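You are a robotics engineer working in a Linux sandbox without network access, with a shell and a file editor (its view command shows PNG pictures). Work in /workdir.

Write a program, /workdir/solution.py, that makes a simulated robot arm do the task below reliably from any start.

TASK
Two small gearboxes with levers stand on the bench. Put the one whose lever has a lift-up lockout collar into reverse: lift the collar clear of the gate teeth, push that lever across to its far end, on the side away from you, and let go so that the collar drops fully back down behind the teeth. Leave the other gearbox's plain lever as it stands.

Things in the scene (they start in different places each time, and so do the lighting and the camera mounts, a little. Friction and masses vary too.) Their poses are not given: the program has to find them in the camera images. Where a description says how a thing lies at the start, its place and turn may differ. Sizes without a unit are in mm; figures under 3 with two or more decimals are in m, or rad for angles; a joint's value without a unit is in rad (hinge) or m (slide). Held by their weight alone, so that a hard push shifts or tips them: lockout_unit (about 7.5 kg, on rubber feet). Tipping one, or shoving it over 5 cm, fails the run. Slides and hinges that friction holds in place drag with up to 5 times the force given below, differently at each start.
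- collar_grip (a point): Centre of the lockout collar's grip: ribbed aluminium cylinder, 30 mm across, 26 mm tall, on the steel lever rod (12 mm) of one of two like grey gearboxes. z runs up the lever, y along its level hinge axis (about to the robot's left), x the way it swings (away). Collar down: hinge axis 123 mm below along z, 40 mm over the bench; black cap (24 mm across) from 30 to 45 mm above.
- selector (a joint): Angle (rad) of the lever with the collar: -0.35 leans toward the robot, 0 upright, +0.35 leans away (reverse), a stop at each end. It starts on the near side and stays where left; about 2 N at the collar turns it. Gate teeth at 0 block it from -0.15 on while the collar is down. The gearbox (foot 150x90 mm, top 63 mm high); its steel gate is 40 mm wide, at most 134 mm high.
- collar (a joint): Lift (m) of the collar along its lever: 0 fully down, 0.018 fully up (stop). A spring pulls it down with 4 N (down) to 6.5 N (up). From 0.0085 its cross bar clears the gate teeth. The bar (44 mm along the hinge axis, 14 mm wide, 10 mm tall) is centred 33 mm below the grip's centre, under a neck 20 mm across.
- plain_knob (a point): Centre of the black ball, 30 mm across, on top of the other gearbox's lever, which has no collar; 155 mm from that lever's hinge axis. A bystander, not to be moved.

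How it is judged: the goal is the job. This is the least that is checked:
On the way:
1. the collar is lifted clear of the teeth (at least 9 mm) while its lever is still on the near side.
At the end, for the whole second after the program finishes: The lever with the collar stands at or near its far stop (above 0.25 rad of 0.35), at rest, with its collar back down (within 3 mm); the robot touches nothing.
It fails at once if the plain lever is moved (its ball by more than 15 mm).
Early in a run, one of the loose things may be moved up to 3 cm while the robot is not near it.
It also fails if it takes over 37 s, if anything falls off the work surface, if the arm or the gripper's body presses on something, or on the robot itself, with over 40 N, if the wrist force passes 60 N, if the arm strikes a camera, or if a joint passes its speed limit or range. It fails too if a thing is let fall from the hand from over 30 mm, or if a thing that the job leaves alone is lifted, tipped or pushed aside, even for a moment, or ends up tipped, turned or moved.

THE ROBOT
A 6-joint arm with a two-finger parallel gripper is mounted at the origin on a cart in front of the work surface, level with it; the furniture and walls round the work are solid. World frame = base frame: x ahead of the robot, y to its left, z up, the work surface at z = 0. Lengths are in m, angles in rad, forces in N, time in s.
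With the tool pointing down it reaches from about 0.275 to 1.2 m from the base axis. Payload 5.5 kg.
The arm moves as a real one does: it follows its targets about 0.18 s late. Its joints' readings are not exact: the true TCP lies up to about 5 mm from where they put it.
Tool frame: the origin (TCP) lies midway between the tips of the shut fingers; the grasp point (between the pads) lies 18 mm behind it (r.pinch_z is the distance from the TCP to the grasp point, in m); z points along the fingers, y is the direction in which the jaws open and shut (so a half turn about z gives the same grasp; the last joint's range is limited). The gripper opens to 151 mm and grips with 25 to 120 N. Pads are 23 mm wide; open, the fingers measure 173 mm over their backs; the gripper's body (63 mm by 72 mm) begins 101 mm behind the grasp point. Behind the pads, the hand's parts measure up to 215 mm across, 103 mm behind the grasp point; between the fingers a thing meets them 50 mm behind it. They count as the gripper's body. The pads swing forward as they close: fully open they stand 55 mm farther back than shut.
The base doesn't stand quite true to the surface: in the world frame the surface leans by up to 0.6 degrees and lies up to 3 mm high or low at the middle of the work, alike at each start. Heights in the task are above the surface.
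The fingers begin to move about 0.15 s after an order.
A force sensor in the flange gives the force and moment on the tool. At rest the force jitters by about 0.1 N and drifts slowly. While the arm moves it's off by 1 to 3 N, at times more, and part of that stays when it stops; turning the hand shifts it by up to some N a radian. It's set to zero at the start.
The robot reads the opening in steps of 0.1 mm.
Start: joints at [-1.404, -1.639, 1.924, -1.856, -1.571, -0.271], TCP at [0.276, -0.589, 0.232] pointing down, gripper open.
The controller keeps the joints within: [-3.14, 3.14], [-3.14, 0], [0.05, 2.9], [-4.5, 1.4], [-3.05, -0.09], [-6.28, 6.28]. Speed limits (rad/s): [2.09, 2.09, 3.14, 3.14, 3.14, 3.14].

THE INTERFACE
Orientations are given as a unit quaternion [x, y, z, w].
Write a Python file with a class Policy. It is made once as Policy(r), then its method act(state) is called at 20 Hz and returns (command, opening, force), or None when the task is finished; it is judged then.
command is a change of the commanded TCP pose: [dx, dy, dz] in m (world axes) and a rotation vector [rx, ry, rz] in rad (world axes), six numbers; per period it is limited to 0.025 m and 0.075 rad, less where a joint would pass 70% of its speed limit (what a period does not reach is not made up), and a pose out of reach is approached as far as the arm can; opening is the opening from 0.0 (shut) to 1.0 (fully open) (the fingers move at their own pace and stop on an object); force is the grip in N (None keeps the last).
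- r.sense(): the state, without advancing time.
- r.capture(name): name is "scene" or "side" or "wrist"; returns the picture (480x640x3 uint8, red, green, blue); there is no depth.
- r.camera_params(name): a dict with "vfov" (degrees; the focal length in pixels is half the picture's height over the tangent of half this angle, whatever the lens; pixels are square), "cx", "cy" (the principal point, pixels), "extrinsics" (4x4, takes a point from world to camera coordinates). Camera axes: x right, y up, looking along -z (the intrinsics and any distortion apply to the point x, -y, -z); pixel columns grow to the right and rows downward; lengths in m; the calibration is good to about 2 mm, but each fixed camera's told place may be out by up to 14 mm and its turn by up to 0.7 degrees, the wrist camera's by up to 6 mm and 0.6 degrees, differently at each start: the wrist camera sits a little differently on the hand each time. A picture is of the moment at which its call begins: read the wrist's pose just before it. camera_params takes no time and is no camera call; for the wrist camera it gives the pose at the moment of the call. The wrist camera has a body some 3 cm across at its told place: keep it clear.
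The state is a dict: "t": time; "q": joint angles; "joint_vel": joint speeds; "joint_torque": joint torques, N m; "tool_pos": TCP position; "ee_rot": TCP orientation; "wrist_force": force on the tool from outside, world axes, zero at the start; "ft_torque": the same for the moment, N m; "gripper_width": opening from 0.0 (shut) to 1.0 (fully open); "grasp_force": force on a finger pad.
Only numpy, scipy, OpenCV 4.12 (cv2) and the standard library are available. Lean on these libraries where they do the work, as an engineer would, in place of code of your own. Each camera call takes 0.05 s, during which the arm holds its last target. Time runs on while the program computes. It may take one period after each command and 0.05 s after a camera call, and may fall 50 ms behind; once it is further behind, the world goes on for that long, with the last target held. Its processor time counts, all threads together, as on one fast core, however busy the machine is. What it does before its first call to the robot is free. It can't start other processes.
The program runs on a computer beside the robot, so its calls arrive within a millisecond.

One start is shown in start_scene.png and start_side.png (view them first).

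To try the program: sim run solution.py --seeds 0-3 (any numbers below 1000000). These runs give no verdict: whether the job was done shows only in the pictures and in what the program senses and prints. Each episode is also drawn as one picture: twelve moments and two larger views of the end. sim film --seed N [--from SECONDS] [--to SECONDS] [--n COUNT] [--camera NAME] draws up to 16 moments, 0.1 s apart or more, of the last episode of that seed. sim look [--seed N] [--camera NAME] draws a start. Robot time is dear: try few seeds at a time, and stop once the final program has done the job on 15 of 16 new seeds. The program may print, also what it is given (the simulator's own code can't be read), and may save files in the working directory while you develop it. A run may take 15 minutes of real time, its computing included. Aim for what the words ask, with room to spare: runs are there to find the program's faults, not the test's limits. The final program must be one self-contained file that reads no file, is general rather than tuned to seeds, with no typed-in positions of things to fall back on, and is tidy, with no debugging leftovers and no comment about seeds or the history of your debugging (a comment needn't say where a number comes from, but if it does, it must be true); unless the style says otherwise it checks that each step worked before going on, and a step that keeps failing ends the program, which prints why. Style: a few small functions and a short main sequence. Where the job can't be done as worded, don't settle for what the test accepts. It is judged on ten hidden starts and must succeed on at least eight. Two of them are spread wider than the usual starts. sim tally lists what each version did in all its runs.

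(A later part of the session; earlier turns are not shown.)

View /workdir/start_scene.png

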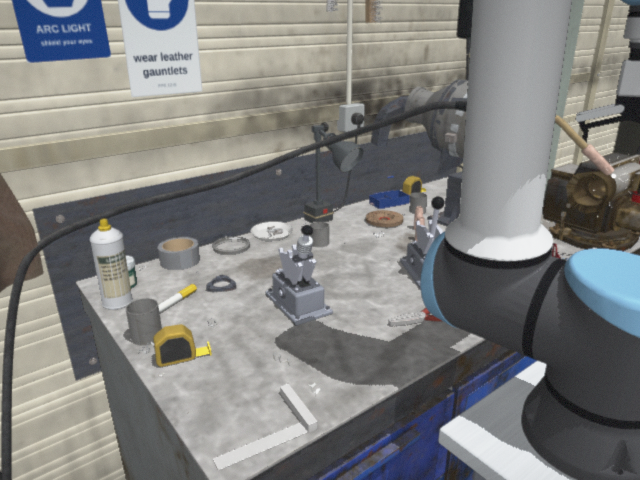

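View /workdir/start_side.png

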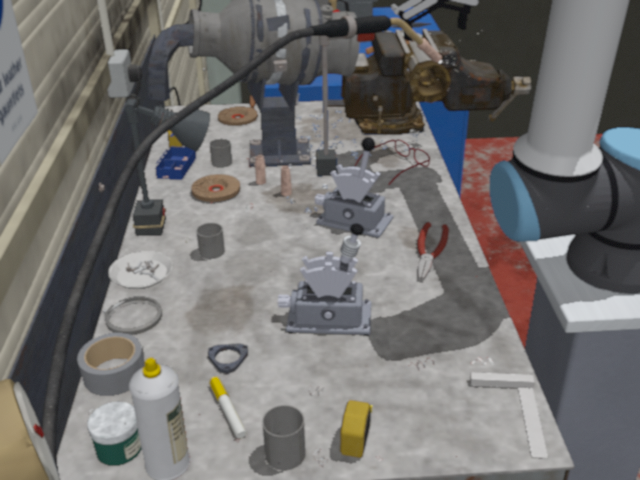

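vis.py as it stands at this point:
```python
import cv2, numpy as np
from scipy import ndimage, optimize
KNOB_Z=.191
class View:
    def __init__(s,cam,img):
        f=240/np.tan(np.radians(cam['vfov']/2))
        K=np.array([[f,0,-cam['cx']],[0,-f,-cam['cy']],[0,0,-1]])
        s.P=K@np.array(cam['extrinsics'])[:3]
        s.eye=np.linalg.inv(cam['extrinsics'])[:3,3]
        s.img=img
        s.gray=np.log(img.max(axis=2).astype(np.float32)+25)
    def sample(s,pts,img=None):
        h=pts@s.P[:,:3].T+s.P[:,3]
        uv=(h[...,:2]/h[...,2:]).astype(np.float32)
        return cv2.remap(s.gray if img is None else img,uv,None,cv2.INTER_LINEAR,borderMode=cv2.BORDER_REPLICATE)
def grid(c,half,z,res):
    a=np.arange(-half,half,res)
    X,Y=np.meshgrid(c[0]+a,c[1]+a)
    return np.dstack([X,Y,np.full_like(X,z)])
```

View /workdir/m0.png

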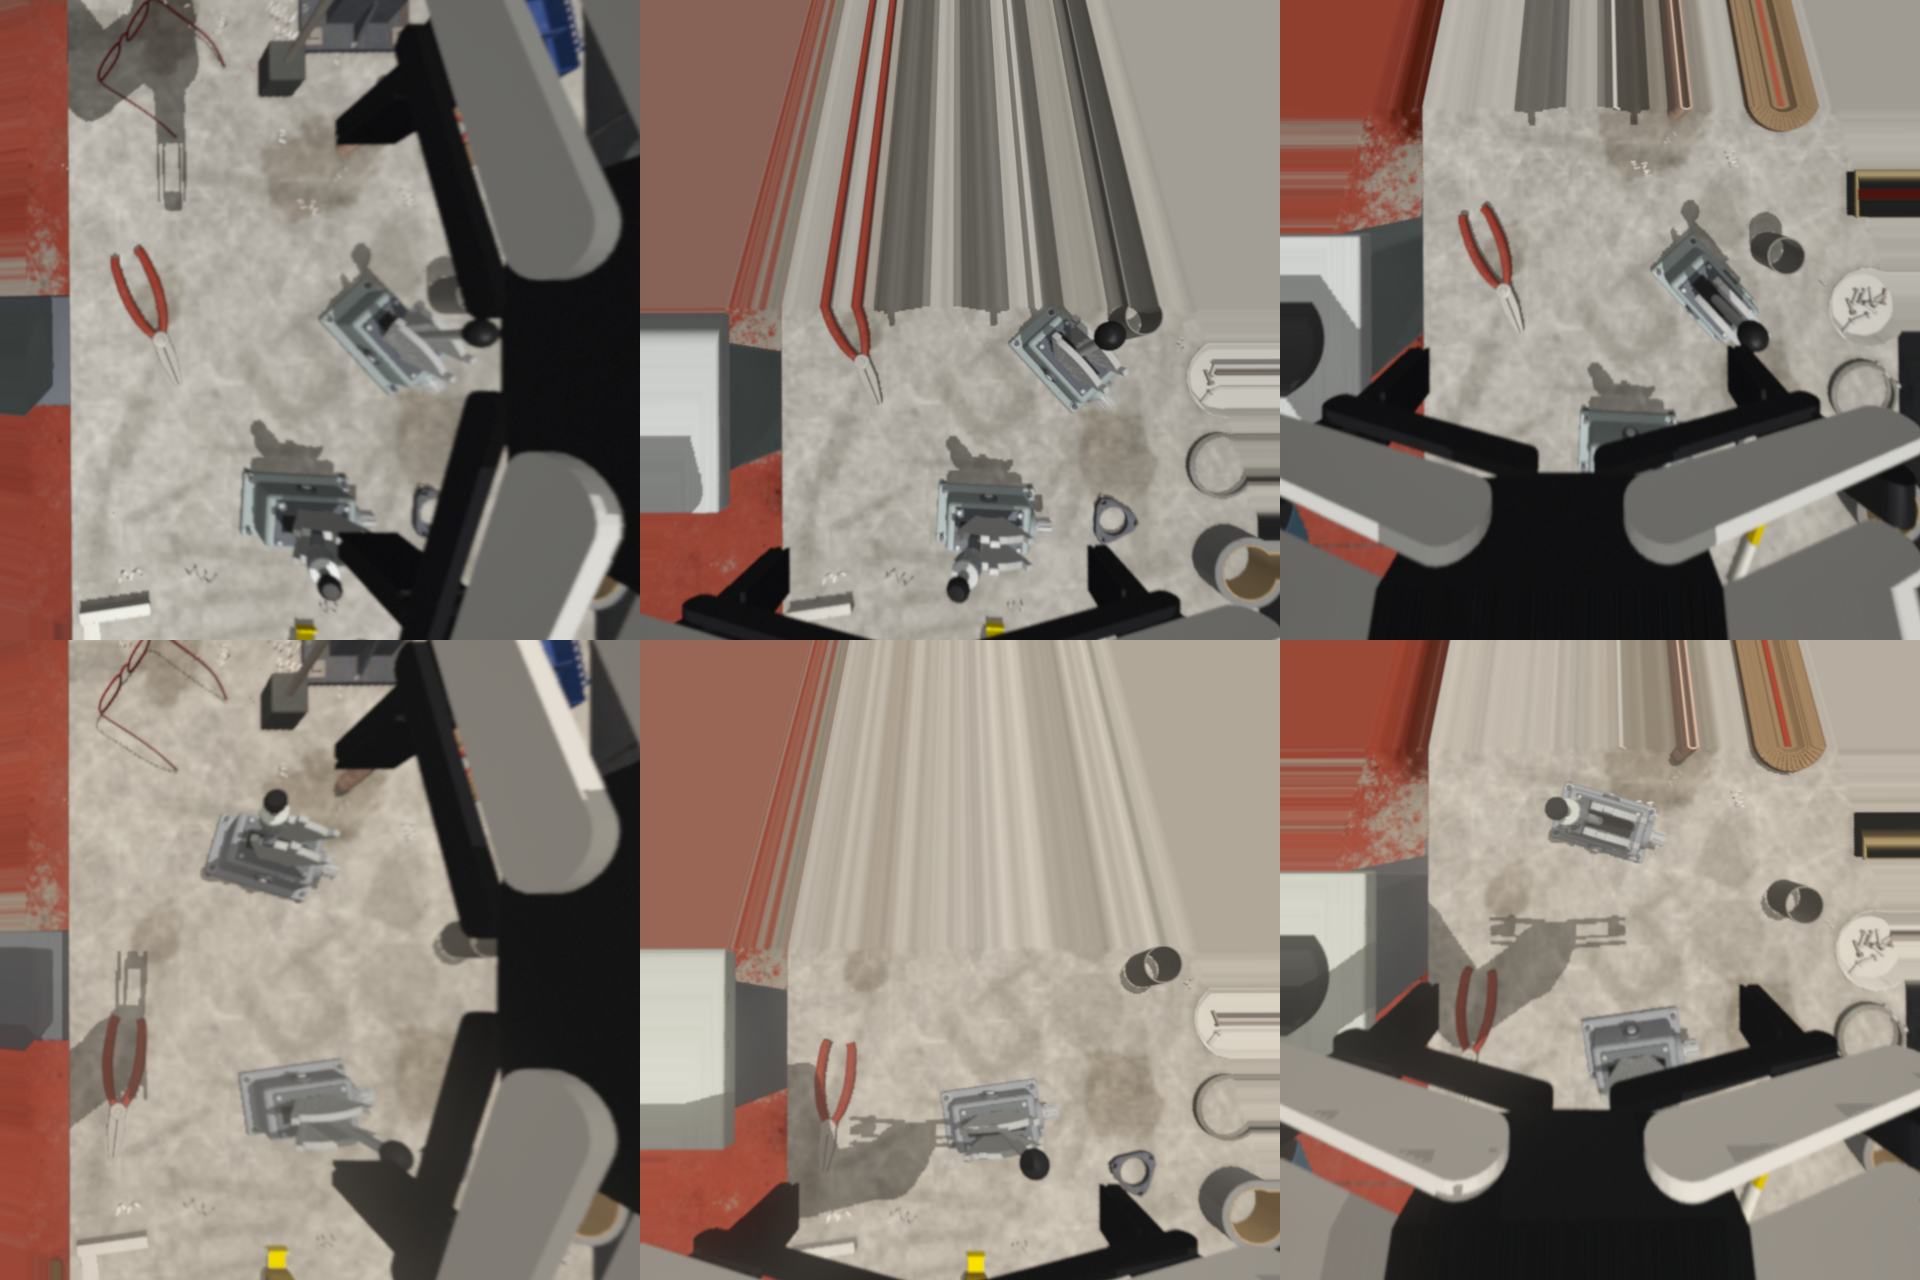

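```bash
cd /workdir; cat >> vis.py <<'E'
def outline(view,xy):
    phi=np.linspace(0,2*np.pi,48,endpoint=False)
    rad=np.arange(.006,.022,.00025)
    ring=np.c_[np.cos(phi),np.sin(phi),0*phi]
    basis=np.c_[ring[:,:2],np.cos(2*phi),np.sin(2*phi),np.ones_like(phi)]
    c=np.r_[xy[:2],KNOB_Z]
    for _ in range(3):
        prof=view.sample(c+ring[:,None]*rad[:,None])
        slope=ndimage.gaussian_filter1d(prof,2,axis=1,order=1)
        edge=rad[slope.argmax(1)]*1000
        fit=optimize.least_squares(lambda p:basis@p-edge,[0,0,0,0,np.median(edge)],loss='cauchy',f_scale=.5,max_nfev=15)
        c[:2]+=np.clip(fit.x[:2],-5,5)/1000
    good=np.mean((abs(fit.fun)<1)&(slope.max(1)>.02))
    return c,2*(fit.x[4]-np.hypot(*fit.x[2:4]))/1000,good,2*(fit.x[4]+np.hypot(*fit.x[2:4]))/1000
def dark_spots(views,c,half,n):
    G=grid(c,half,KNOB_Z,.002)
    disc=cv2.getStructuringElement(cv2.MORPH_ELLIPSE,(7,7))
    big=cv2.getStructuringElement(cv2.MORPH_ELLIPSE,(21,21))
    tops=[cv2.morphologyEx(v.sample(G),cv2.MORPH_BLACKHAT,big) for v in views]
    sc=np.mean([cv2.blur(cv2.erode(t,disc),(5,5)) for t in tops],axis=0)
    pk=np.argwhere((sc==ndimage.maximum_filter(sc,15))&(sc>.1))
    pk=sorted(pk,key=lambda p:-sc[tuple(p)])[:n]
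    return [(G[tuple(p)],sc[tuple(p)]) for p in pk]
E
python3 -c "
from vis import *
import pickle,time
np.set_printoptions(precision=4,suppress=True)
A=[[View(d['cam'],d['img']) for d in pickle.load(open(f'd/a{k}.pk','rb')) if d['name']=='wrist'] for k in range(2)]
for vs in A:
  print()
  vs=[vs[0],vs[3],vs[5]]
  t=time.time()
  for p,sc in dark_spots(vs,(.53,-.1),.32,5):
    print(p,sc)
    for v in vs: print('    ',*[np.round(x,4) for x in outline(v,p)])
  print(time.time()-t)
"
cat > p2.py <<'E'
exec(open('/workdir/vis.py').read())
exec(open('/workdir/p1.py').read())
def main(s):
    yield from s.move([.29,-.52,.46],s.R,wait=0)
    V=[]
    for y in (-.25,-.08,.09):
        yield from s.move([.52,y,.48],ori(0,0),v=.45,wait=5);s.snap();V.append(View(s.D[-1]['cam'],s.D[-1]['img']))
    K=[]
    for p,sc in dark_spots(V,(.53,-.1),.32,5):
        o=[outline(v,p) for v in V];o=[x for x in o if x[2]>.7]
        print(p,sc,[(round(x[1],4),round(x[2],2)) for x in o])
        if len(o)>=2 and np.median([x[1] for x in o])>.02: K.append((np.median([x[1] for x in o]),np.mean([x[0] for x in o],0)))
    c=min(K[:2],key=lambda k:k[0])[1]
    for yaw in (0,-np.pi/2,-np.pi):
        yield from s.move([c[0],c[1],.24],ori(yaw,0),w=1.4);s.snap()
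        print(outline(View(s.D[-1]['cam'],s.D[-1]['img']),c))
    pickle.dump(s.D,open('d/b%d_%d.pk'%(c[0]*1000,c[1]*1000),'wb'))
Policy.main=main
E
cat vis.py p1.py > p2b.py; tail -n +3 p2.py >> p2b.py; sim run p2b.py --seeds 3-6
```

```text

[ 0.682 -0.088  0.191] 0.8507603
     [ 0.6871 -0.0873  0.191 ] 0.0241 0.7708 0.0326
     [ 0.6798 -0.0846  0.191 ] 0.0282 0.9375 0.0322
     [ 0.6805 -0.0841  0.191 ] 0.0278 0.9375 0.0303
[0.846 0.106 0.191] 0.6806236
     [0.8428 0.1048 0.191 ] 0.0192 0.0833 0.0256
     [0.8462 0.1076 0.191 ] 0.0235 0.625 0.0426
     [0.8455 0.1025 0.191 ] 0.0272 0.125 0.0414
[ 0.43  -0.002  0.191] 0.48032042
     [ 0.4228 -0.0018  0.191 ] 0.0301 0.0 0.0379
     [ 0.4278 -0.0019  0.191 ] 0.0371 0.0 0.0414
     [0.4301 0.0003 0.191 ] 0.0252 0.5 0.0296
[0.394 0.218 0.191] 0.4644481
     [0.3989 0.2218 0.191 ] 0.0234 0.0 0.0314
     [0.3886 0.2232 0.191 ] 0.0321 0.2708 0.035
     [0.3925 0.2248 0.191 ] 0.0197 0.3125 0.0219
[ 0.582 -0.004  0.191] 0.42891753
     [ 0.5832 -0.0057  0.191 ] 0.0219 0.0 0.0334
     [ 0.5802 -0.0029  0.191 ] 0.0181 0.0 0.0358
     [0.5834 0.0019 0.191 ] 0.0244 0.6042 0.0354
0.419816255569458

[0.49  0.218 0.191] 0.5290769
     [0.4866 0.2184 0.191 ] 0.0202 0.4375 0.0335
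     [0.4904 0.2124 0.191 ] 0.0159 0.0 0.0184
     [0.4878 0.2168 0.191 ] 0.0275 0.1458 0.034
[0.604 0.218 0.191] 0.4136046
     [0.6102 0.2108 0.191 ] 0.0171 0.375 0.0293
     [0.6038 0.219  0.191 ] 0.0225 0.2708 0.0393
     [0.601  0.2186 0.191 ] 0.0316 0.0 0.0351
[0.754 0.184 0.191] 0.36783716
     [0.7508 0.1785 0.191 ] 0.0152 0.0 0.0214
     [0.7476 0.1862 0.191 ] 0.0318 0.5833 0.0391
     [0.753  0.1847 0.191 ] 0.0216 0.0 0.0311
[ 0.486 -0.258  0.191] 0.36243406
     [ 0.4851 -0.2592  0.191 ] 0.0213 1.0 0.0244
     [ 0.484  -0.2562  0.191 ] 0.0099 0.0 0.0366
     [ 0.4865 -0.2508  0.191 ] 0.0222 0.9375 0.0228
[ 0.812 -0.364  0.191] 0.35841486
     [ 0.8145 -0.3592  0.191 ] 0.0277 0.25 0.0366
     [ 0.8121 -0.3653  0.191 ] 0.0267 0.0 0.0285
     [ 0.8111 -0.3611  0.191 ] 0.0322 0.25 0.0349
0.3960409164428711
seed 3: ran (10.91 s, 0.11 s of it while the program computed)
  peaks (forces smoothed over 0.04 s; joint_speed as a share of its limit): {'wrist_N': 3.45, 'joint_speed': 0.43}
  printed:
    0.85 [-0.0017 -0.0102 -0.0299] [-0.0012 -0.0002  0.0001] [-1.3651 -1.7541  1.6735 -1.4913 -1.5708 -0.2322] [0.0543 2.1365 0.8218]
    2.35 [-0.0011 -0.0014 -0.0001] [-0.     -0.0001 -0.0061] [-0.7578 -1.7887  1.6123 -1.3945 -1.5707 -0.7517] [-1.2879  0.481  -0.3162]
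    3.15 [ 0.0001 -0.0095  0.0002] [-0.0001 -0.0004  0.0007] [-0.5064 -1.8714  1.6715 -1.3712 -1.5707 -0.5071] [-1.7934  0.6966 -0.3444]
    3.95 [ 0.0001 -0.0162  0.0001] [ 0.     -0.0001  0.0007] [-0.1967 -1.8755  1.6744 -1.3698 -1.5707 -0.1975] [-1.3522  0.8264 -0.3316]
    [ 0.424 -0.242  0.191] 0.6907096 [(np.float64(0.0212), np.float64(1.0)), (np.float64(0.0205), np.float64(1.0)), (np.float64(0.02), np.float64(1.0))]
    [ 0.21  -0.054  0.191] 0.61431295 []
    [ 0.21  -0.206  0.191] 0.54315287 []
    [0.484 0.014 0.191] 0.53884083 [(np.float64(0.0273), np.float64(1.0)), (np.float64(0.0276), np.float64(0.92)), (np.float64(0.0288), np.float64(0.83))]
    [ 0.21  -0.382  0.191] 0.38587284 []
    5.96 [ 0.     -0.0131  0.0001] [ 0.0001  0.0001 -0.0001] [-0.9018 -1.9303  2.1329 -1.7733 -1.5708 -0.9017] [-1.7041  0.2624 -0.2535]
    (array([ 0.4251, -0.2463,  0.191 ]), np.float64(0.02255354931611247), np.float64(1.0), np.float64(0.022863165306564664))
    7.76 [-0.     -0.0133 -0.    ] [-0.      0.      0.0014] [-0.9022 -1.9302  2.1331 -1.7737 -1.5708  0.6671] [ 0.4648 -0.4456  0.0253]
    (array([ 0.4248, -0.2455,  0.191 ]), np.float64(0.022719511450475082), np.float64(1.0), np.float64(0.024307027684582885))
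    9.56 [-0.     -0.0133 -0.    ] [0.     0.     0.0014] [-0.9022 -1.9302  2.1331 -1.7737 -1.5708  2.2379] [-0.4419 -2.9043  0.1529]
    (array([ 0.4258, -0.2451,  0.191 ]), np.float64(0.022806459954642935), np.float64(0.8541666666666666), np.float64(0.02372137290628609))
seed 4: ran (10.29 s, 0.09 s of it while the program computed)
  peaks (forces smoothed over 0.04 s; joint_speed as a share of its limit): {'wrist_N': 3.45, 'joint_speed': 0.43}
  printed:
    0.85 [-0.0017 -0.0102 -0.0299] [-0.0012 -0.0003  0.0001] [-1.3651 -1.7541  1.6735 -1.4913 -1.5708 -0.2322] [0.2768 1.7735 1.6233]
    2.35 [-0.0011 -0.0014 -0.0001] [ 0.     -0.0001 -0.0061] [-0.7578 -1.7887  1.6123 -1.3945 -1.5707 -0.7517] [ 4.6643 -1.491  -0.0557]
    3.15 [ 0.0001 -0.0095  0.0002] [-0.0001 -0.0004  0.0007] [-0.5064 -1.8714  1.6715 -1.3712 -1.5707 -0.5071] [ 4.1102 -0.6671  0.3355]
    3.95 [ 0.0001 -0.0162  0.0001] [ 0.0001 -0.0001  0.0007] [-0.1968 -1.8755  1.6744 -1.3698 -1.5707 -0.1975] [ 3.5833 -1.0255 -0.1245]
    [ 0.626 -0.108  0.191] 0.8391177 [(np.float64(0.0269), np.float64(1.0)), (np.float64(0.0283), np.float64(0.88)), (np.float64(0.0272), np.float64(1.0))]
    [0.512 0.118 0.191] 0.79588395 [(np.float64(0.0202), np.float64(1.0)), (np.float64(0.0209), np.float64(0.94)), (np.float64(0.0214), np.float64(0.98))]
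    [0.564 0.218 0.191] 0.3481222 [(np.float64(0.0148), np.float64(0.77))]
    [ 0.57  -0.338  0.191] 0.3447019 []
    [ 0.564 -0.378  0.191] 0.33528125 []
    5.34 [-0.     -0.0134  0.0003] [0.     0.0002 0.    ] [-0.1366 -1.8769  2.0985 -1.7921 -1.5708 -0.1366] [ 4.1124 -1.9445  0.3512]
    (array([0.5111, 0.1184, 0.191 ]), np.float64(0.02241840075161035), np.float64(0.9583333333333334), np.float64(0.023076923173213984))
    7.14 [-0.     -0.0133 -0.    ] [-0.      0.      0.0014] [-0.1365 -1.8769  2.0989 -1.7928 -1.5708  1.4329] [-0.2508  1.6804  0.2262]
    (array([0.509 , 0.1177, 0.191 ]), np.float64(0.02210978670234183), np.float64(1.0), np.float64(0.024168733280672997))
    8.94 [-0.     -0.0133  0.    ] [0.     0.     0.0014] [-0.1365 -1.8769  2.0989 -1.7928 -1.5708  3.0036] [ 2.6389  6.2491 -0.1205]
    (array([0.5084, 0.1195, 0.191 ]), np.float64(0.022677546406438508), np.float64(0.9791666666666666), np.float64(0.023128246850188924))
seed 5: ran (10.87 s, 0.07 s of it while the program computed)
  peaks (forces smoothed over 0.04 s; joint_speed as a share of its limit): {'wrist_N': 3.45, 'joint_speed': 0.43}
  printed:
    0.85 [-0.0017 -0.0102 -0.0299] [-0.0012 -0.0003  0.0001] [-1.3651 -1.7541  1.6735 -1.4913 -1.5708 -0.2322] [1.1706 0.0972 1.0349]
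    2.35 [-0.0011 -0.0014 -0.0001] [ 0.     -0.0001 -0.0061] [-0.7578 -1.7887  1.6123 -1.3945 -1.5707 -0.7517] [-2.0631 -2.6533  0.1899]
    3.15 [ 0.0001 -0.0095  0.0002] [-0.0001 -0.0004  0.0007] [-0.5064 -1.8714  1.6715 -1.3712 -1.5707 -0.5071] [-2.3525 -2.5131  0.1329]
    3.95 [ 0.0001 -0.0162  0.0001] [ 0.0001 -0.0001  0.0007] [-0.1967 -1.8755  1.6744 -1.3698 -1.5707 -0.1975] [-2.5989 -2.2538  0.0374]
    [0.692 0.034 0.191] 0.7846561 [(np.float64(0.0268), np.float64(1.0)), (np.float64(0.0272), np.float64(1.0)), (np.float64(0.027), np.float64(0.96))]
    [ 0.5   -0.252  0.191] 0.74867505 [(np.float64(0.0208), np.float64(0.96)), (np.float64(0.0205), np.float64(1.0)), (np.float64(0.0204), np.float64(1.0))]
    [0.21  0.206 0.191] 0.49215853 []
    [ 0.632 -0.42   0.191] 0.46240917 []
    [ 0.57  -0.342  0.191] 0.41425166 []
    5.92 [-0.     -0.0131  0.0001] [ 0.0001  0.0001 -0.0001] [-0.7982 -1.7926  2.0387 -1.8167 -1.5708 -0.7981] [-1.9446 -2.5869  0.05  ]
    (array([ 0.5022, -0.2527,  0.191 ]), np.float64(0.02213414123353855), np.float64(1.0), np.float64(0.02325816333543621))
    7.72 [ 0.     -0.0133 -0.    ] [0.     0.     0.0014] [-0.7985 -1.7924  2.0388 -1.8171 -1.5708  0.7709] [ 1.3245  0.0637 -0.2781]
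    (array([ 0.4957, -0.2544,  0.191 ]), np.float64(0.022101358915003932), np.float64(0.9166666666666666), np.float64(0.023584684295754374))
    9.53 [-0.     -0.0133 -0.    ] [ 0.     -0.      0.0014] [-0.7985 -1.7925  2.0388 -1.8171 -1.5708  2.3417] [ 4.1761 -3.3985  0.3559]
    (array([ 0.4946, -0.2526,  0.191 ]), np.float64(0.02226971689710241), np.float64(0.5833333333333334), np.float64(0.03369487359736085))
seed 6: ran (10.32 s, 0.07 s of it while the program computed)
  peaks (forces smoothed over 0.04 s; joint_speed as a share of its limit): {'wrist_N': 3.44, 'joint_speed': 0.43}
  printed:
    0.85 [-0.0016 -0.0102 -0.0299] [-0.0012 -0.0003  0.0001] [-1.3651 -1.7541  1.6735 -1.4913 -1.5708 -0.2322] [-0.0944  0.6669  2.1505]
    2.35 [-0.0011 -0.0014 -0.0001] [ 0.     -0.0001 -0.0061] [-0.7578 -1.7887  1.6123 -1.3945 -1.5707 -0.7517] [-4.9464 -0.403   0.085 ]
    3.15 [ 0.0001 -0.0095  0.0002] [-0.0001 -0.0004  0.0007] [-0.5064 -1.8714  1.6715 -1.3712 -1.5707 -0.5071] [-5.212   0.3026  0.3498]
    3.95 [ 0.0001 -0.0162  0.0001] [ 0.0001 -0.0001  0.0007] [-0.1967 -1.8755  1.6744 -1.3698 -1.5707 -0.1975] [-4.9269 -0.067  -0.3955]
    [ 0.56  -0.138  0.191] 0.8933906 [(np.float64(0.0273), np.float64(1.0)), (np.float64(0.0273), np.float64(0.98)), (np.float64(0.0268), np.float64(1.0))]
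    [0.438 0.082 0.191] 0.8027584 [(np.float64(0.0205), np.float64(1.0)), (np.float64(0.0205), np.float64(1.0)), (np.float64(0.0211), np.float64(1.0))]
    [ 0.21  -0.164  0.191] 0.47824547 []
    [ 0.63  -0.42   0.191] 0.39521825 []
    [0.21  0.154 0.191] 0.38028565 []
    5.38 [ 0.0001 -0.0133  0.0003] [ 0.      0.0001 -0.    ] [-0.246  -2.0405  2.1945 -1.7247 -1.5708 -0.246 ] [-5.2415 -0.7344  0.3885]
    (array([0.436, 0.079, 0.191]), np.float64(0.02307464563902486), np.float64(1.0), np.float64(0.023420926367707862))
    7.17 [ 0.     -0.0133 -0.    ] [ 0.     -0.      0.0014] [-0.2461 -2.0406  2.195  -1.7252 -1.5708  1.3233] [ 1.2099 -1.5561  0.8245]
    (array([0.4359, 0.0837, 0.191 ]), np.float64(0.022609241894282806), np.float64(1.0), np.float64(0.024489492960974194))
    8.97 [ 0.     -0.0133  0.    ] [-0.     -0.      0.0014] [-0.2461 -2.0406  2.195  -1.7252 -1.5708  2.8941] [ 1.2678 -7.7448  0.3945]
    (array([0.4406, 0.0842, 0.191 ]), np.float64(0.022172696543481845), np.float64(1.0), np.float64(0.023761671261597096))
seed 3 drawn, picture: /workdir/pics/film_7_3.png
seed 4 drawn, picture: /workdir/pics/film_7_4.png
seed 5 drawn, picture: /workdir/pics/film_7_5.png
seed 6 drawn, picture: /workdir/pics/film_7_6.png
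4 run
```

```bash
cd /workdir; python3 -c "
from vis import *
import pickle,glob
R=[]
for f in sorted(glob.glob('d/b*.pk')):
  D=pickle.load(open(f,'rb'))[-3:]
  R.append(np.vstack([cv2.resize(d['img'][100:400,170:470],None,fx=1.6,fy=1.6,interpolation=cv2.INTER_CUBIC) for d in D]))
cv2.imwrite('m0.png',np.hstack(R)[...,::-1]);print(sorted(glob.glob('d/b*.pk')))
"
```

View /workdir/m0.png

```text
['d/b423_-242.pk', 'd/b436_83.pk', 'd/b500_-251.pk', 'd/b511_118.pk']
```

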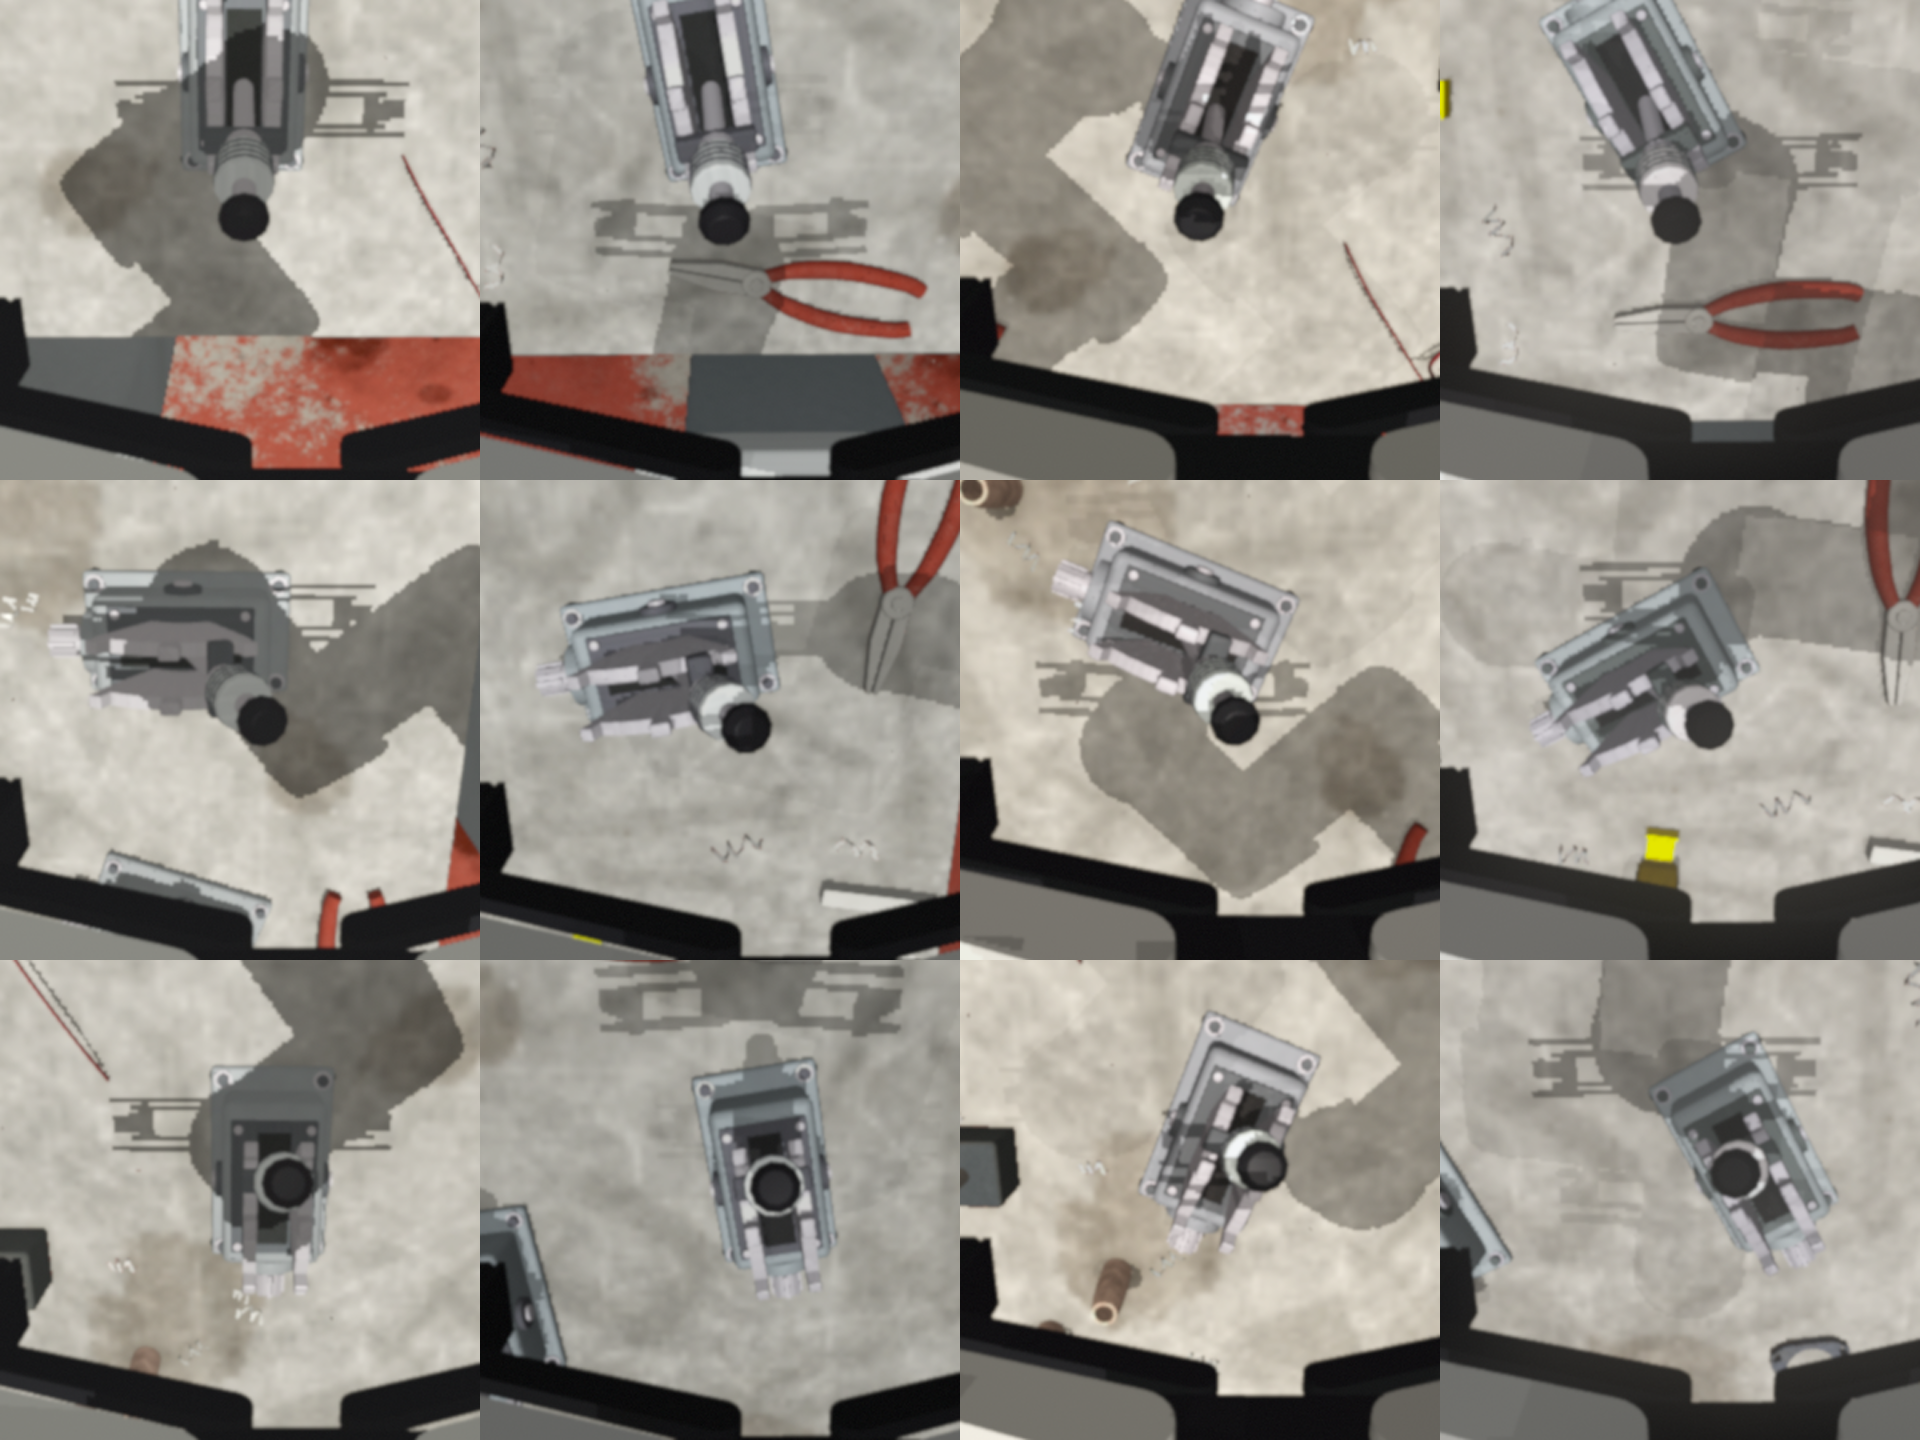

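```bash
cd /workdir; cat > t1.py <<'E'
from vis import *
import pickle,glob,time
np.set_printoptions(precision=4,suppress=True)
def rect(a,b,z,n=12):
    t=np.linspace(-.9,.9,n);P=[];N=[]
    for s in(-1,1):
        P+=[(a*u,s*b,z) for u in t];N+=[(0,1,0)]*n
        P+=[(s*a,b*u,z) for u in t[::2]];N+=[(1,0,0)]*len(t[::2])
    return np.array(P),np.array(N,float)
def score(v,cap,yaw,th,P,N):
    yaw,th=np.broadcast_arrays(yaw,th);yaw=yaw.reshape(-1,1);th=th.reshape(-1,1)
    def w(Q):
        x=Q[:,0]-.1605*np.sin(th);y=Q[:,1]
        return np.stack(np.broadcast_arrays(cap[0]+x*np.cos(yaw)-y*np.sin(yaw),cap[1]+x*np.sin(yaw)+y*np.cos(yaw),Q[:,2]),-1)
    d=abs(v.sample(w(P+.0012*N))-v.sample(w(P-.0012*N)))
    return np.minimum(d,.2).mean(1)
if __name__=='__main__':
  R=[]
  for f in sorted(glob.glob('d/b*.pk')):
    D=pickle.load(open(f,'rb'))[-3:];V=[View(d['cam'],d['img']) for d in D]
    c=np.array([float(x) for x in f[3:-3].split('_')])/1000
    C=[outline(v,c)[0] for v in V]
    P,N=rect(.075,.045,.012)
    Y,T=np.meshgrid(np.arange(-1,1,.01),np.arange(-.45,-.1,.01))
    S=[score(v,c,Y,T,P,N) for v,c in zip(V,C)]
    k=np.sum(S,0).argmax();yaw,th=Y.flat[k],T.flat[k]
    print(f,yaw,th,[(round(Y.flat[s.argmax()],2),round(T.flat[s.argmax()],2)) for s in S])
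    col=[]
    for z in(.012,.063):
      for v,c in list(zip(V,C))[:2]:
        a,b=np.meshgrid(np.arange(-.095,.095,.0004),np.arange(-.06,.06,.0004))
        x=a-.1605*np.sin(th)
        G=np.dstack([c[0]+x*np.cos(yaw)-b*np.sin(yaw),c[1]+x*np.sin(yaw)+b*np.cos(yaw),0*a+z])
        im=v.sample(G,v.img)
        for u in np.arange(-.09,.091,.01):
          for w in np.arange(-.05,.051,.01): cv2.circle(im,(int(round((u+.095)/.0004)),int(round((w+.06)/.0004))),1,(255,0,0) if abs(u)>1e-6 and abs(w)>1e-6 else (0,255,0),-1)
        col.append(im)
    R.append(np.vstack(col))
  cv2.imwrite('m0.png',np.hstack(R)[...,::-1])
E
python3 t1.py
```

View /workdir/m0.png

```text
d/b423_-242.pk -0.01999999999999913 -0.3199999999999999 [(np.float64(0.02), np.float64(-0.31)), (np.float64(-0.37), np.float64(-0.19)), (np.float64(-0.03), np.float64(-0.3))]
d/b436_83.pk 0.19000000000000106 -0.3099999999999999 [(np.float64(0.21), np.float64(-0.29)), (np.float64(0.18), np.float64(-0.31)), (np.float64(0.19), np.float64(-0.29))]
d/b500_-251.pk -0.3499999999999994 -0.1999999999999998 [(np.float64(-0.35), np.float64(-0.22)), (np.float64(-0.23), np.float64(-0.18)), (np.float64(-0.38), np.float64(-0.2))]
d/b511_118.pk 0.5200000000000014 -0.39999999999999997 [(np.float64(0.52), np.float64(-0.26)), (np.float64(0.5), np.float64(-0.29)), (np.float64(0.52), np.float64(-0.28))]
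```

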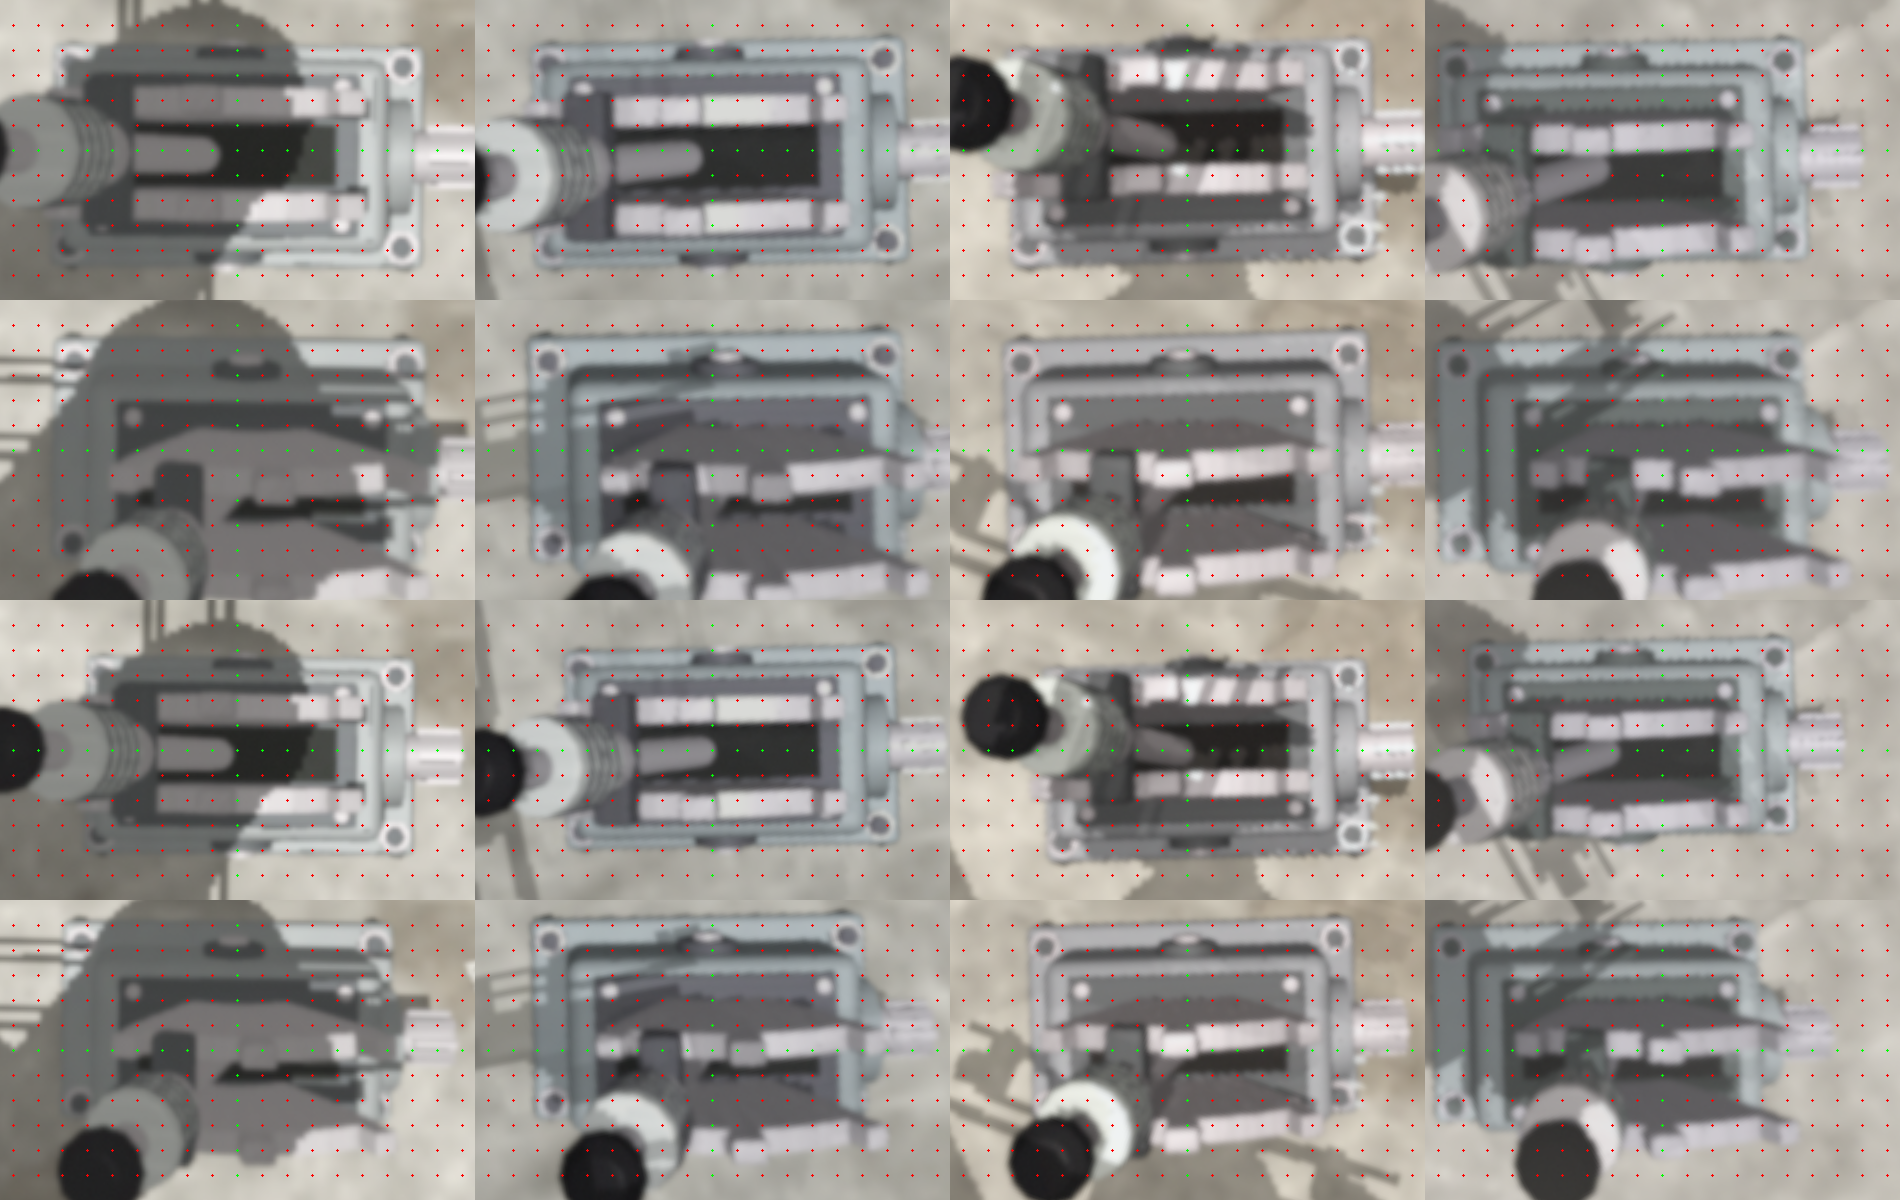

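```bash
cd /workdir; cat > t2.py <<'E'
from t1 import *
def rails(r,ys,n=14,lo=-.5,hi=.5):
    a=np.linspace(lo,hi,n)
    P=np.vstack([np.c_[r*np.sin(a),0*a+y,.04+r*np.cos(a)] for y in ys]);return P,np.tile([0,1.,0],(len(P),1))
def cat(*L): return np.vstack([l[0] for l in L]),np.vstack([l[1] for l in L])
def sc(v,pose,M,cl=.25):
    x,y,yaw=pose;P,N=M;R=np.array([[np.cos(yaw),-np.sin(yaw),0],[np.sin(yaw),np.cos(yaw),0],[0,0,1]])
    s=v.sample(np.stack([P+.001*N,P-.001*N])@R.T+[x,y,0]);return np.tanh(abs(s[0]-s[1])/cl).mean()
data=[]
for f in sorted(glob.glob('d/b*.pk')):
    D=pickle.load(open(f,'rb'))[-3:];V=[View(d['cam'],d['img']) for d in D]
    c=np.array([float(x) for x in f[3:-3].split('_')])/1000
    data.append((V,[outline(v,c)[0] for v in V]))
dims=dict(fa=.074,fb=.044,fz=.012,ca=.049,cb=.026,cz=.063,r=.086,yi=.012,yo=.02)
def parts(d): return dict(f=rect(d['fa'],d['fb'],d['fz']),c=rect(d['ca'],d['cb'],d['cz']),g=rails(d['r'],[-d['yo'],-d['yi'],d['yi'],d['yo']],8,.1,.45))
for it in range(3):
  M=cat(*parts(dims).values());poses=[]
  for V,C in data:
    Y,T=np.meshgrid(np.arange(-1,1,.015),np.arange(-.4,-.1,.015))
    S=[score(v,c,Y,T,*M) for v,c in zip(V,C)]
    k=np.sum(S,0).argmax();yaw,th=Y.flat[k],T.flat[k];out=[]
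    for v,c in zip(V,C):
        p0=np.r_[c[:2]-.1605*np.sin(th)*np.array([np.cos(yaw),np.sin(yaw)]),yaw]
        r=optimize.minimize(lambda p:-sc(v,p,M),p0,method='Nelder-Mead',options=dict(initial_simplex=p0+np.vstack([np.zeros(3),np.diag([.002,.002,.02])]),xatol=1e-4,fatol=1e-4))
        poses.append((v,r.x));d=r.x[:2]-c[:2];w=r.x[2]
        out.append(np.array([w,-np.arcsin((d@[np.cos(w),np.sin(w)])/.1605),d@[-np.sin(w),np.cos(w)],-r.fun]))
    print(round(yaw,3),round(th,3),*out)
  for k in dims:
    xs=dims[k]+np.arange(-.006,.0061,.0005)*(.5 if k[0]=='y' else 1)
    s=[np.mean([sc(v,p,parts({**dims,k:x})['g' if k[0] in 'ry' else k[0]]) for v,p in poses]) for x in xs]
    dims[k]=round(xs[np.argmax(s)],4)
  print(dims)
E
python3 t2.py
```

```text
-0.01 -0.31 [ 0.0068 -0.3123 -0.0012  0.4969] [ 0.0027 -0.318  -0.0028  0.3637] [-0.0094 -0.3107 -0.0008  0.3639]
0.17 -0.31 [ 0.1913 -0.3184 -0.001   0.5005] [ 0.1677 -0.3222 -0.0007  0.4329] [ 0.1677 -0.3052  0.0003  0.4566]
-0.385 -0.145 [-0.3779 -0.1481  0.0011  0.4903] [-0.3528 -0.1374 -0.0025  0.4603] [-0.3417 -0.1229 -0.0026  0.4408]
0.5 -0.295 [ 0.5184 -0.3008 -0.0014  0.4849] [ 0.5077 -0.301  -0.002   0.4137] [ 0.5035 -0.2954  0.0003  0.355 ]
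{'fa': np.float64(0.0735), 'fb': np.float64(0.0435), 'fz': np.float64(0.0135), 'ca': np.float64(0.0485), 'cb': np.float64(0.028), 'cz': np.float64(0.0635), 'r': np.float64(0.0865), 'yi': np.float64(0.0115), 'yo': np.float64(0.0203)}
-0.01 -0.31 [-0.0206 -0.313   0.0015  0.551 ] [-0.0048 -0.3149 -0.0016  0.3902] [ 0.0028 -0.3074 -0.0017  0.4377]
0.17 -0.31 [ 0.1767 -0.3254 -0.0004  0.5927] [ 0.1731 -0.3214 -0.0015  0.5093] [ 0.1672 -0.3027  0.0006  0.4852]
-0.385 -0.115 [-0.37   -0.1143  0.0009  0.5498] [-0.3642 -0.1067 -0.0017  0.527 ] [-0.3649 -0.1177 -0.0013  0.4674]
0.5 -0.28 [ 0.4884 -0.2854  0.0008  0.5345] [ 0.4967 -0.2865  0.0003  0.4486] [ 0.5075 -0.2803  0.0003  0.4281]
{'fa': np.float64(0.0735), 'fb': np.float64(0.0435), 'fz': np.float64(0.0135), 'ca': np.float64(0.048), 'cb': np.float64(0.0285), 'cz': np.float64(0.0645), 'r': np.float64(0.085), 'yi': np.float64(0.0115), 'yo': np.float64(0.0203)}
-0.01 -0.31 [-0.0158 -0.3144  0.0013  0.5628] [-0.0011 -0.316  -0.0015  0.4028] [-0.017  -0.3075 -0.0003  0.4551]
0.17 -0.31 [ 0.175  -0.3259 -0.0003  0.5762] [ 0.176  -0.3201 -0.0014  0.5244] [ 0.1702 -0.2981  0.0003  0.5284]
-0.385 -0.115 [-0.3717 -0.1145  0.001   0.5541] [-0.3836 -0.1092 -0.0003  0.5202] [-0.4052 -0.1292  0.0003  0.4789]
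0.515 -0.28 [ 0.4885 -0.2868  0.0011  0.5276] [ 0.5008 -0.2896  0.0003  0.5011] [ 0.5064 -0.2803  0.0003  0.4474]
{'fa': np.float64(0.0735), 'fb': np.float64(0.0435), 'fz': np.float64(0.0135), 'ca': np.float64(0.048), 'cb': np.float64(0.0285), 'cz': np.float64(0.0645), 'r': np.float64(0.085), 'yi': np.float64(0.0115), 'yo': np.float64(0.0203)}
```

```bash
cd /workdir; cat > t3.py <<'E'
from t1 import *
import sys
def rails(r,ys,n=8,lo=.1,hi=.42):
    a=np.linspace(lo,hi,n)
    P=np.vstack([np.c_[r*np.sin(a),0*a+y,.04+r*np.cos(a)] for y in ys]);return P,np.repeat([[0,s,0.] for s in (1,-1,1,-1)],n,0)
def srect(a,b,z):
    P,N=rect(a,b,z);return P,N*np.sign(P)
def dots(a,b,z,r,s):
    t=np.arange(6)*np.pi/3;u=np.c_[np.cos(t),np.sin(t),0*t]
    return np.vstack([[i*a,j*b,z]+r*u for i in(-1,1) for j in (-1,1)]),np.vstack([s*u]*4)
def cat(*L): return np.vstack([l[0] for l in L]),np.vstack([l[1] for l in L])
def sc(v,pose,M,cl=.2):
    x,y,yaw=[np.reshape(a,(-1,1)) for a in pose];P,N=M
    def w(Q): return np.stack(np.broadcast_arrays(x+Q[:,0]*np.cos(yaw)-Q[:,1]*np.sin(yaw),y+Q[:,0]*np.sin(yaw)+Q[:,1]*np.cos(yaw),Q[:,2]),-1)
    return np.tanh((v.sample(w(P+.0015*N))-v.sample(w(P-.0015*N)))/cl).mean(1)
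data=[]
for f in sorted(glob.glob('d/b*.pk')):
    D=pickle.load(open(f,'rb'))[-3:];V=[View(d['cam'],d['img']) for d in D]
    c=np.array([float(x) for x in f[3:-3].split('_')])/1000
    data.append((V,[outline(v,c)[0] for v in V]))
dims=dict(fa=.074,fb=.044,fz=.012,ca=.049,cb=.028,cz=.063,gr=.086,gi=.012,go=.02,ba=.066,bb=.036,bz=.016,br=.0045,sa=.0425,sb=.0225,sz=.065,sr=.003)
def parts(d): return dict(f=srect(d['fa'],d['fb'],d['fz']),c=srect(d['ca'],d['cb'],d['cz']),g=rails(d['gr'],[-d['go'],-d['gi'],d['gi'],d['go']]),b=dots(d['ba'],d['bb'],d['bz'],d['br'],1),s=dots(d['sa'],d['sb'],d['sz'],d['sr'],-1))
for it in range(3):
  M=cat(*parts(dims).values());poses=[]
  for V,C in data:
    Y,T=np.meshgrid(np.arange(-1,1,.015),np.arange(-.45,-.0,.015))
    S=[sc(v,(c[0]-.1605*np.sin(T)*np.cos(Y),c[1]-.1605*np.sin(T)*np.sin(Y),Y),M) for v,c in zip(V,C)]
    m=np.mean(S,0);k=m.argmax();yaw,th=Y.flat[k],T.flat[k];out=[]
    sec=m[((abs(Y-yaw)>.1)|(abs(T-th)>.05)).ravel()].max()
    for v,c in zip(V,C):
        p0=np.r_[c[:2]-.1605*np.sin(th)*np.array([np.cos(yaw),np.sin(yaw)]),yaw]
        r=optimize.minimize(lambda p:-sc(v,p,M)[0],p0,method='Nelder-Mead',options=dict(initial_simplex=p0+np.vstack([np.zeros(3),np.diag([.002,.002,.02])]),xatol=1e-4,fatol=1e-4))
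        poses.append((v,r.x));d=r.x[:2]-c[:2];w=r.x[2]
        out.append(np.array([w,-np.arcsin((d@[np.cos(w),np.sin(w)])/.1605),d@[-np.sin(w),np.cos(w)],-r.fun]))
    print(round(yaw,3),round(th,3),round(m[k],2),round(sec,2),*out)
  for k in dims:
    xs=dims[k]+np.arange(-.004,.0041,.0005)
    s=[np.mean([sc(v,p,parts({**dims,k:x})[k[0]]) for v,p in poses]) for x in xs]
    dims[k]=float(round(xs[np.argmax(s)],4))
  print(dims,{k:round(float(np.mean([sc(v,p,m) for v,p in poses])),2) for k,m in parts(dims).items()})
E
python3 t3.py
```

```text
-0.01 -0.315 0.38 0.25 [-0.0133 -0.3183  0.0014  0.4997] [-0.0261 -0.3221 -0.0008  0.3728] [-0.0138 -0.3091 -0.0004  0.4605]
0.17 -0.315 0.37 0.27 [ 0.1702 -0.3259  0.      0.4397] [ 0.1736 -0.3164 -0.0023  0.4529] [ 0.1786 -0.3053  0.0001  0.4205]
-0.385 -0.195 0.31 0.25 [-0.3786 -0.2054  0.002   0.5119] [-0.373  -0.1991 -0.0019  0.5581] [-0.3791 -0.1849 -0.0008  0.4305]
0.515 -0.285 0.42 0.29 [ 0.5062 -0.2911  0.0005  0.4715] [ 0.5004 -0.2914 -0.0005  0.4702] [ 0.5045 -0.2845  0.001   0.4673]
{'fa': 0.076, 'fb': 0.0455, 'fz': 0.011, 'ca': 0.048, 'cb': 0.0285, 'cz': 0.064, 'gr': 0.0845, 'gi': 0.012, 'go': 0.02, 'ba': 0.0655, 'bb': 0.0355, 'bz': 0.0185, 'br': 0.0035, 'sa': 0.042, 'sb': 0.0235, 'sz': 0.066, 'sr': 0.0025} {'f': 0.35, 'c': 0.52, 'g': 0.73, 'b': 0.58, 's': 0.59}
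-0.01 -0.315 0.44 0.25 [-0.016  -0.3176  0.0018  0.6177] [-0.0198 -0.3247 -0.0006  0.4516] [-0.0189 -0.3067 -0.0002  0.5502]
0.17 -0.315 0.42 0.3 [ 0.1705 -0.3263  0.0015  0.5852] [ 0.176  -0.3188 -0.0017  0.5436] [ 0.1683 -0.3006  0.0004  0.5952]
-0.385 -0.195 0.43 0.31 [-0.3796 -0.2104  0.0019  0.5716] [-0.378  -0.2019 -0.0015  0.6251] [-0.3812 -0.1832 -0.0006  0.5638]
0.515 -0.285 0.53 0.32 [ 0.4993 -0.2926  0.0012  0.5758] [ 0.5005 -0.2907 -0.0001  0.5614] [ 0.5036 -0.2835  0.0007  0.5703]
{'fa': 0.0755, 'fb': 0.0455, 'fz': 0.012, 'ca': 0.048, 'cb': 0.029, 'cz': 0.064, 'gr': 0.0835, 'gi': 0.012, 'go': 0.02, 'ba': 0.0655, 'bb': 0.036, 'bz': 0.018, 'br': 0.0035, 'sa': 0.042, 'sb': 0.024, 'sz': 0.0665, 'sr': 0.0025} {'f': 0.39, 'c': 0.57, 'g': 0.75, 'b': 0.61, 's': 0.6}
-0.01 -0.315 0.45 0.24 [-0.0187 -0.318   0.0021  0.6368] [-0.0202 -0.3249 -0.0006  0.4512] [-0.0162 -0.3059 -0.0004  0.5633]
0.17 -0.315 0.45 0.31 [ 0.1704 -0.3264  0.0014  0.6332] [ 0.1793 -0.316  -0.0015  0.5401] [ 0.1693 -0.299   0.0003  0.6194]
-0.385 -0.195 0.44 0.32 [-0.3837 -0.2097  0.0018  0.5591] [-0.3798 -0.2024 -0.0015  0.612 ] [-0.3779 -0.184  -0.0006  0.5728]
0.515 -0.285 0.53 0.31 [ 0.4997 -0.2925  0.0013  0.5807] [ 0.509  -0.2893 -0.0002  0.5672] [ 0.4999 -0.2818  0.0009  0.5891]
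{'fa': 0.0755, 'fb': 0.046, 'fz': 0.0115, 'ca': 0.048, 'cb': 0.029, 'cz': 0.064, 'gr': 0.083, 'gi': 0.012, 'go': 0.02, 'ba': 0.0655, 'bb': 0.036, 'bz': 0.018, 'br': 0.0035, 'sa': 0.042, 'sb': 0.024, 'sz': 0.0665, 'sr': 0.0025} {'f': 0.39, 'c': 0.57, 'g': 0.76, 'b': 0.61, 's': 0.6}
```

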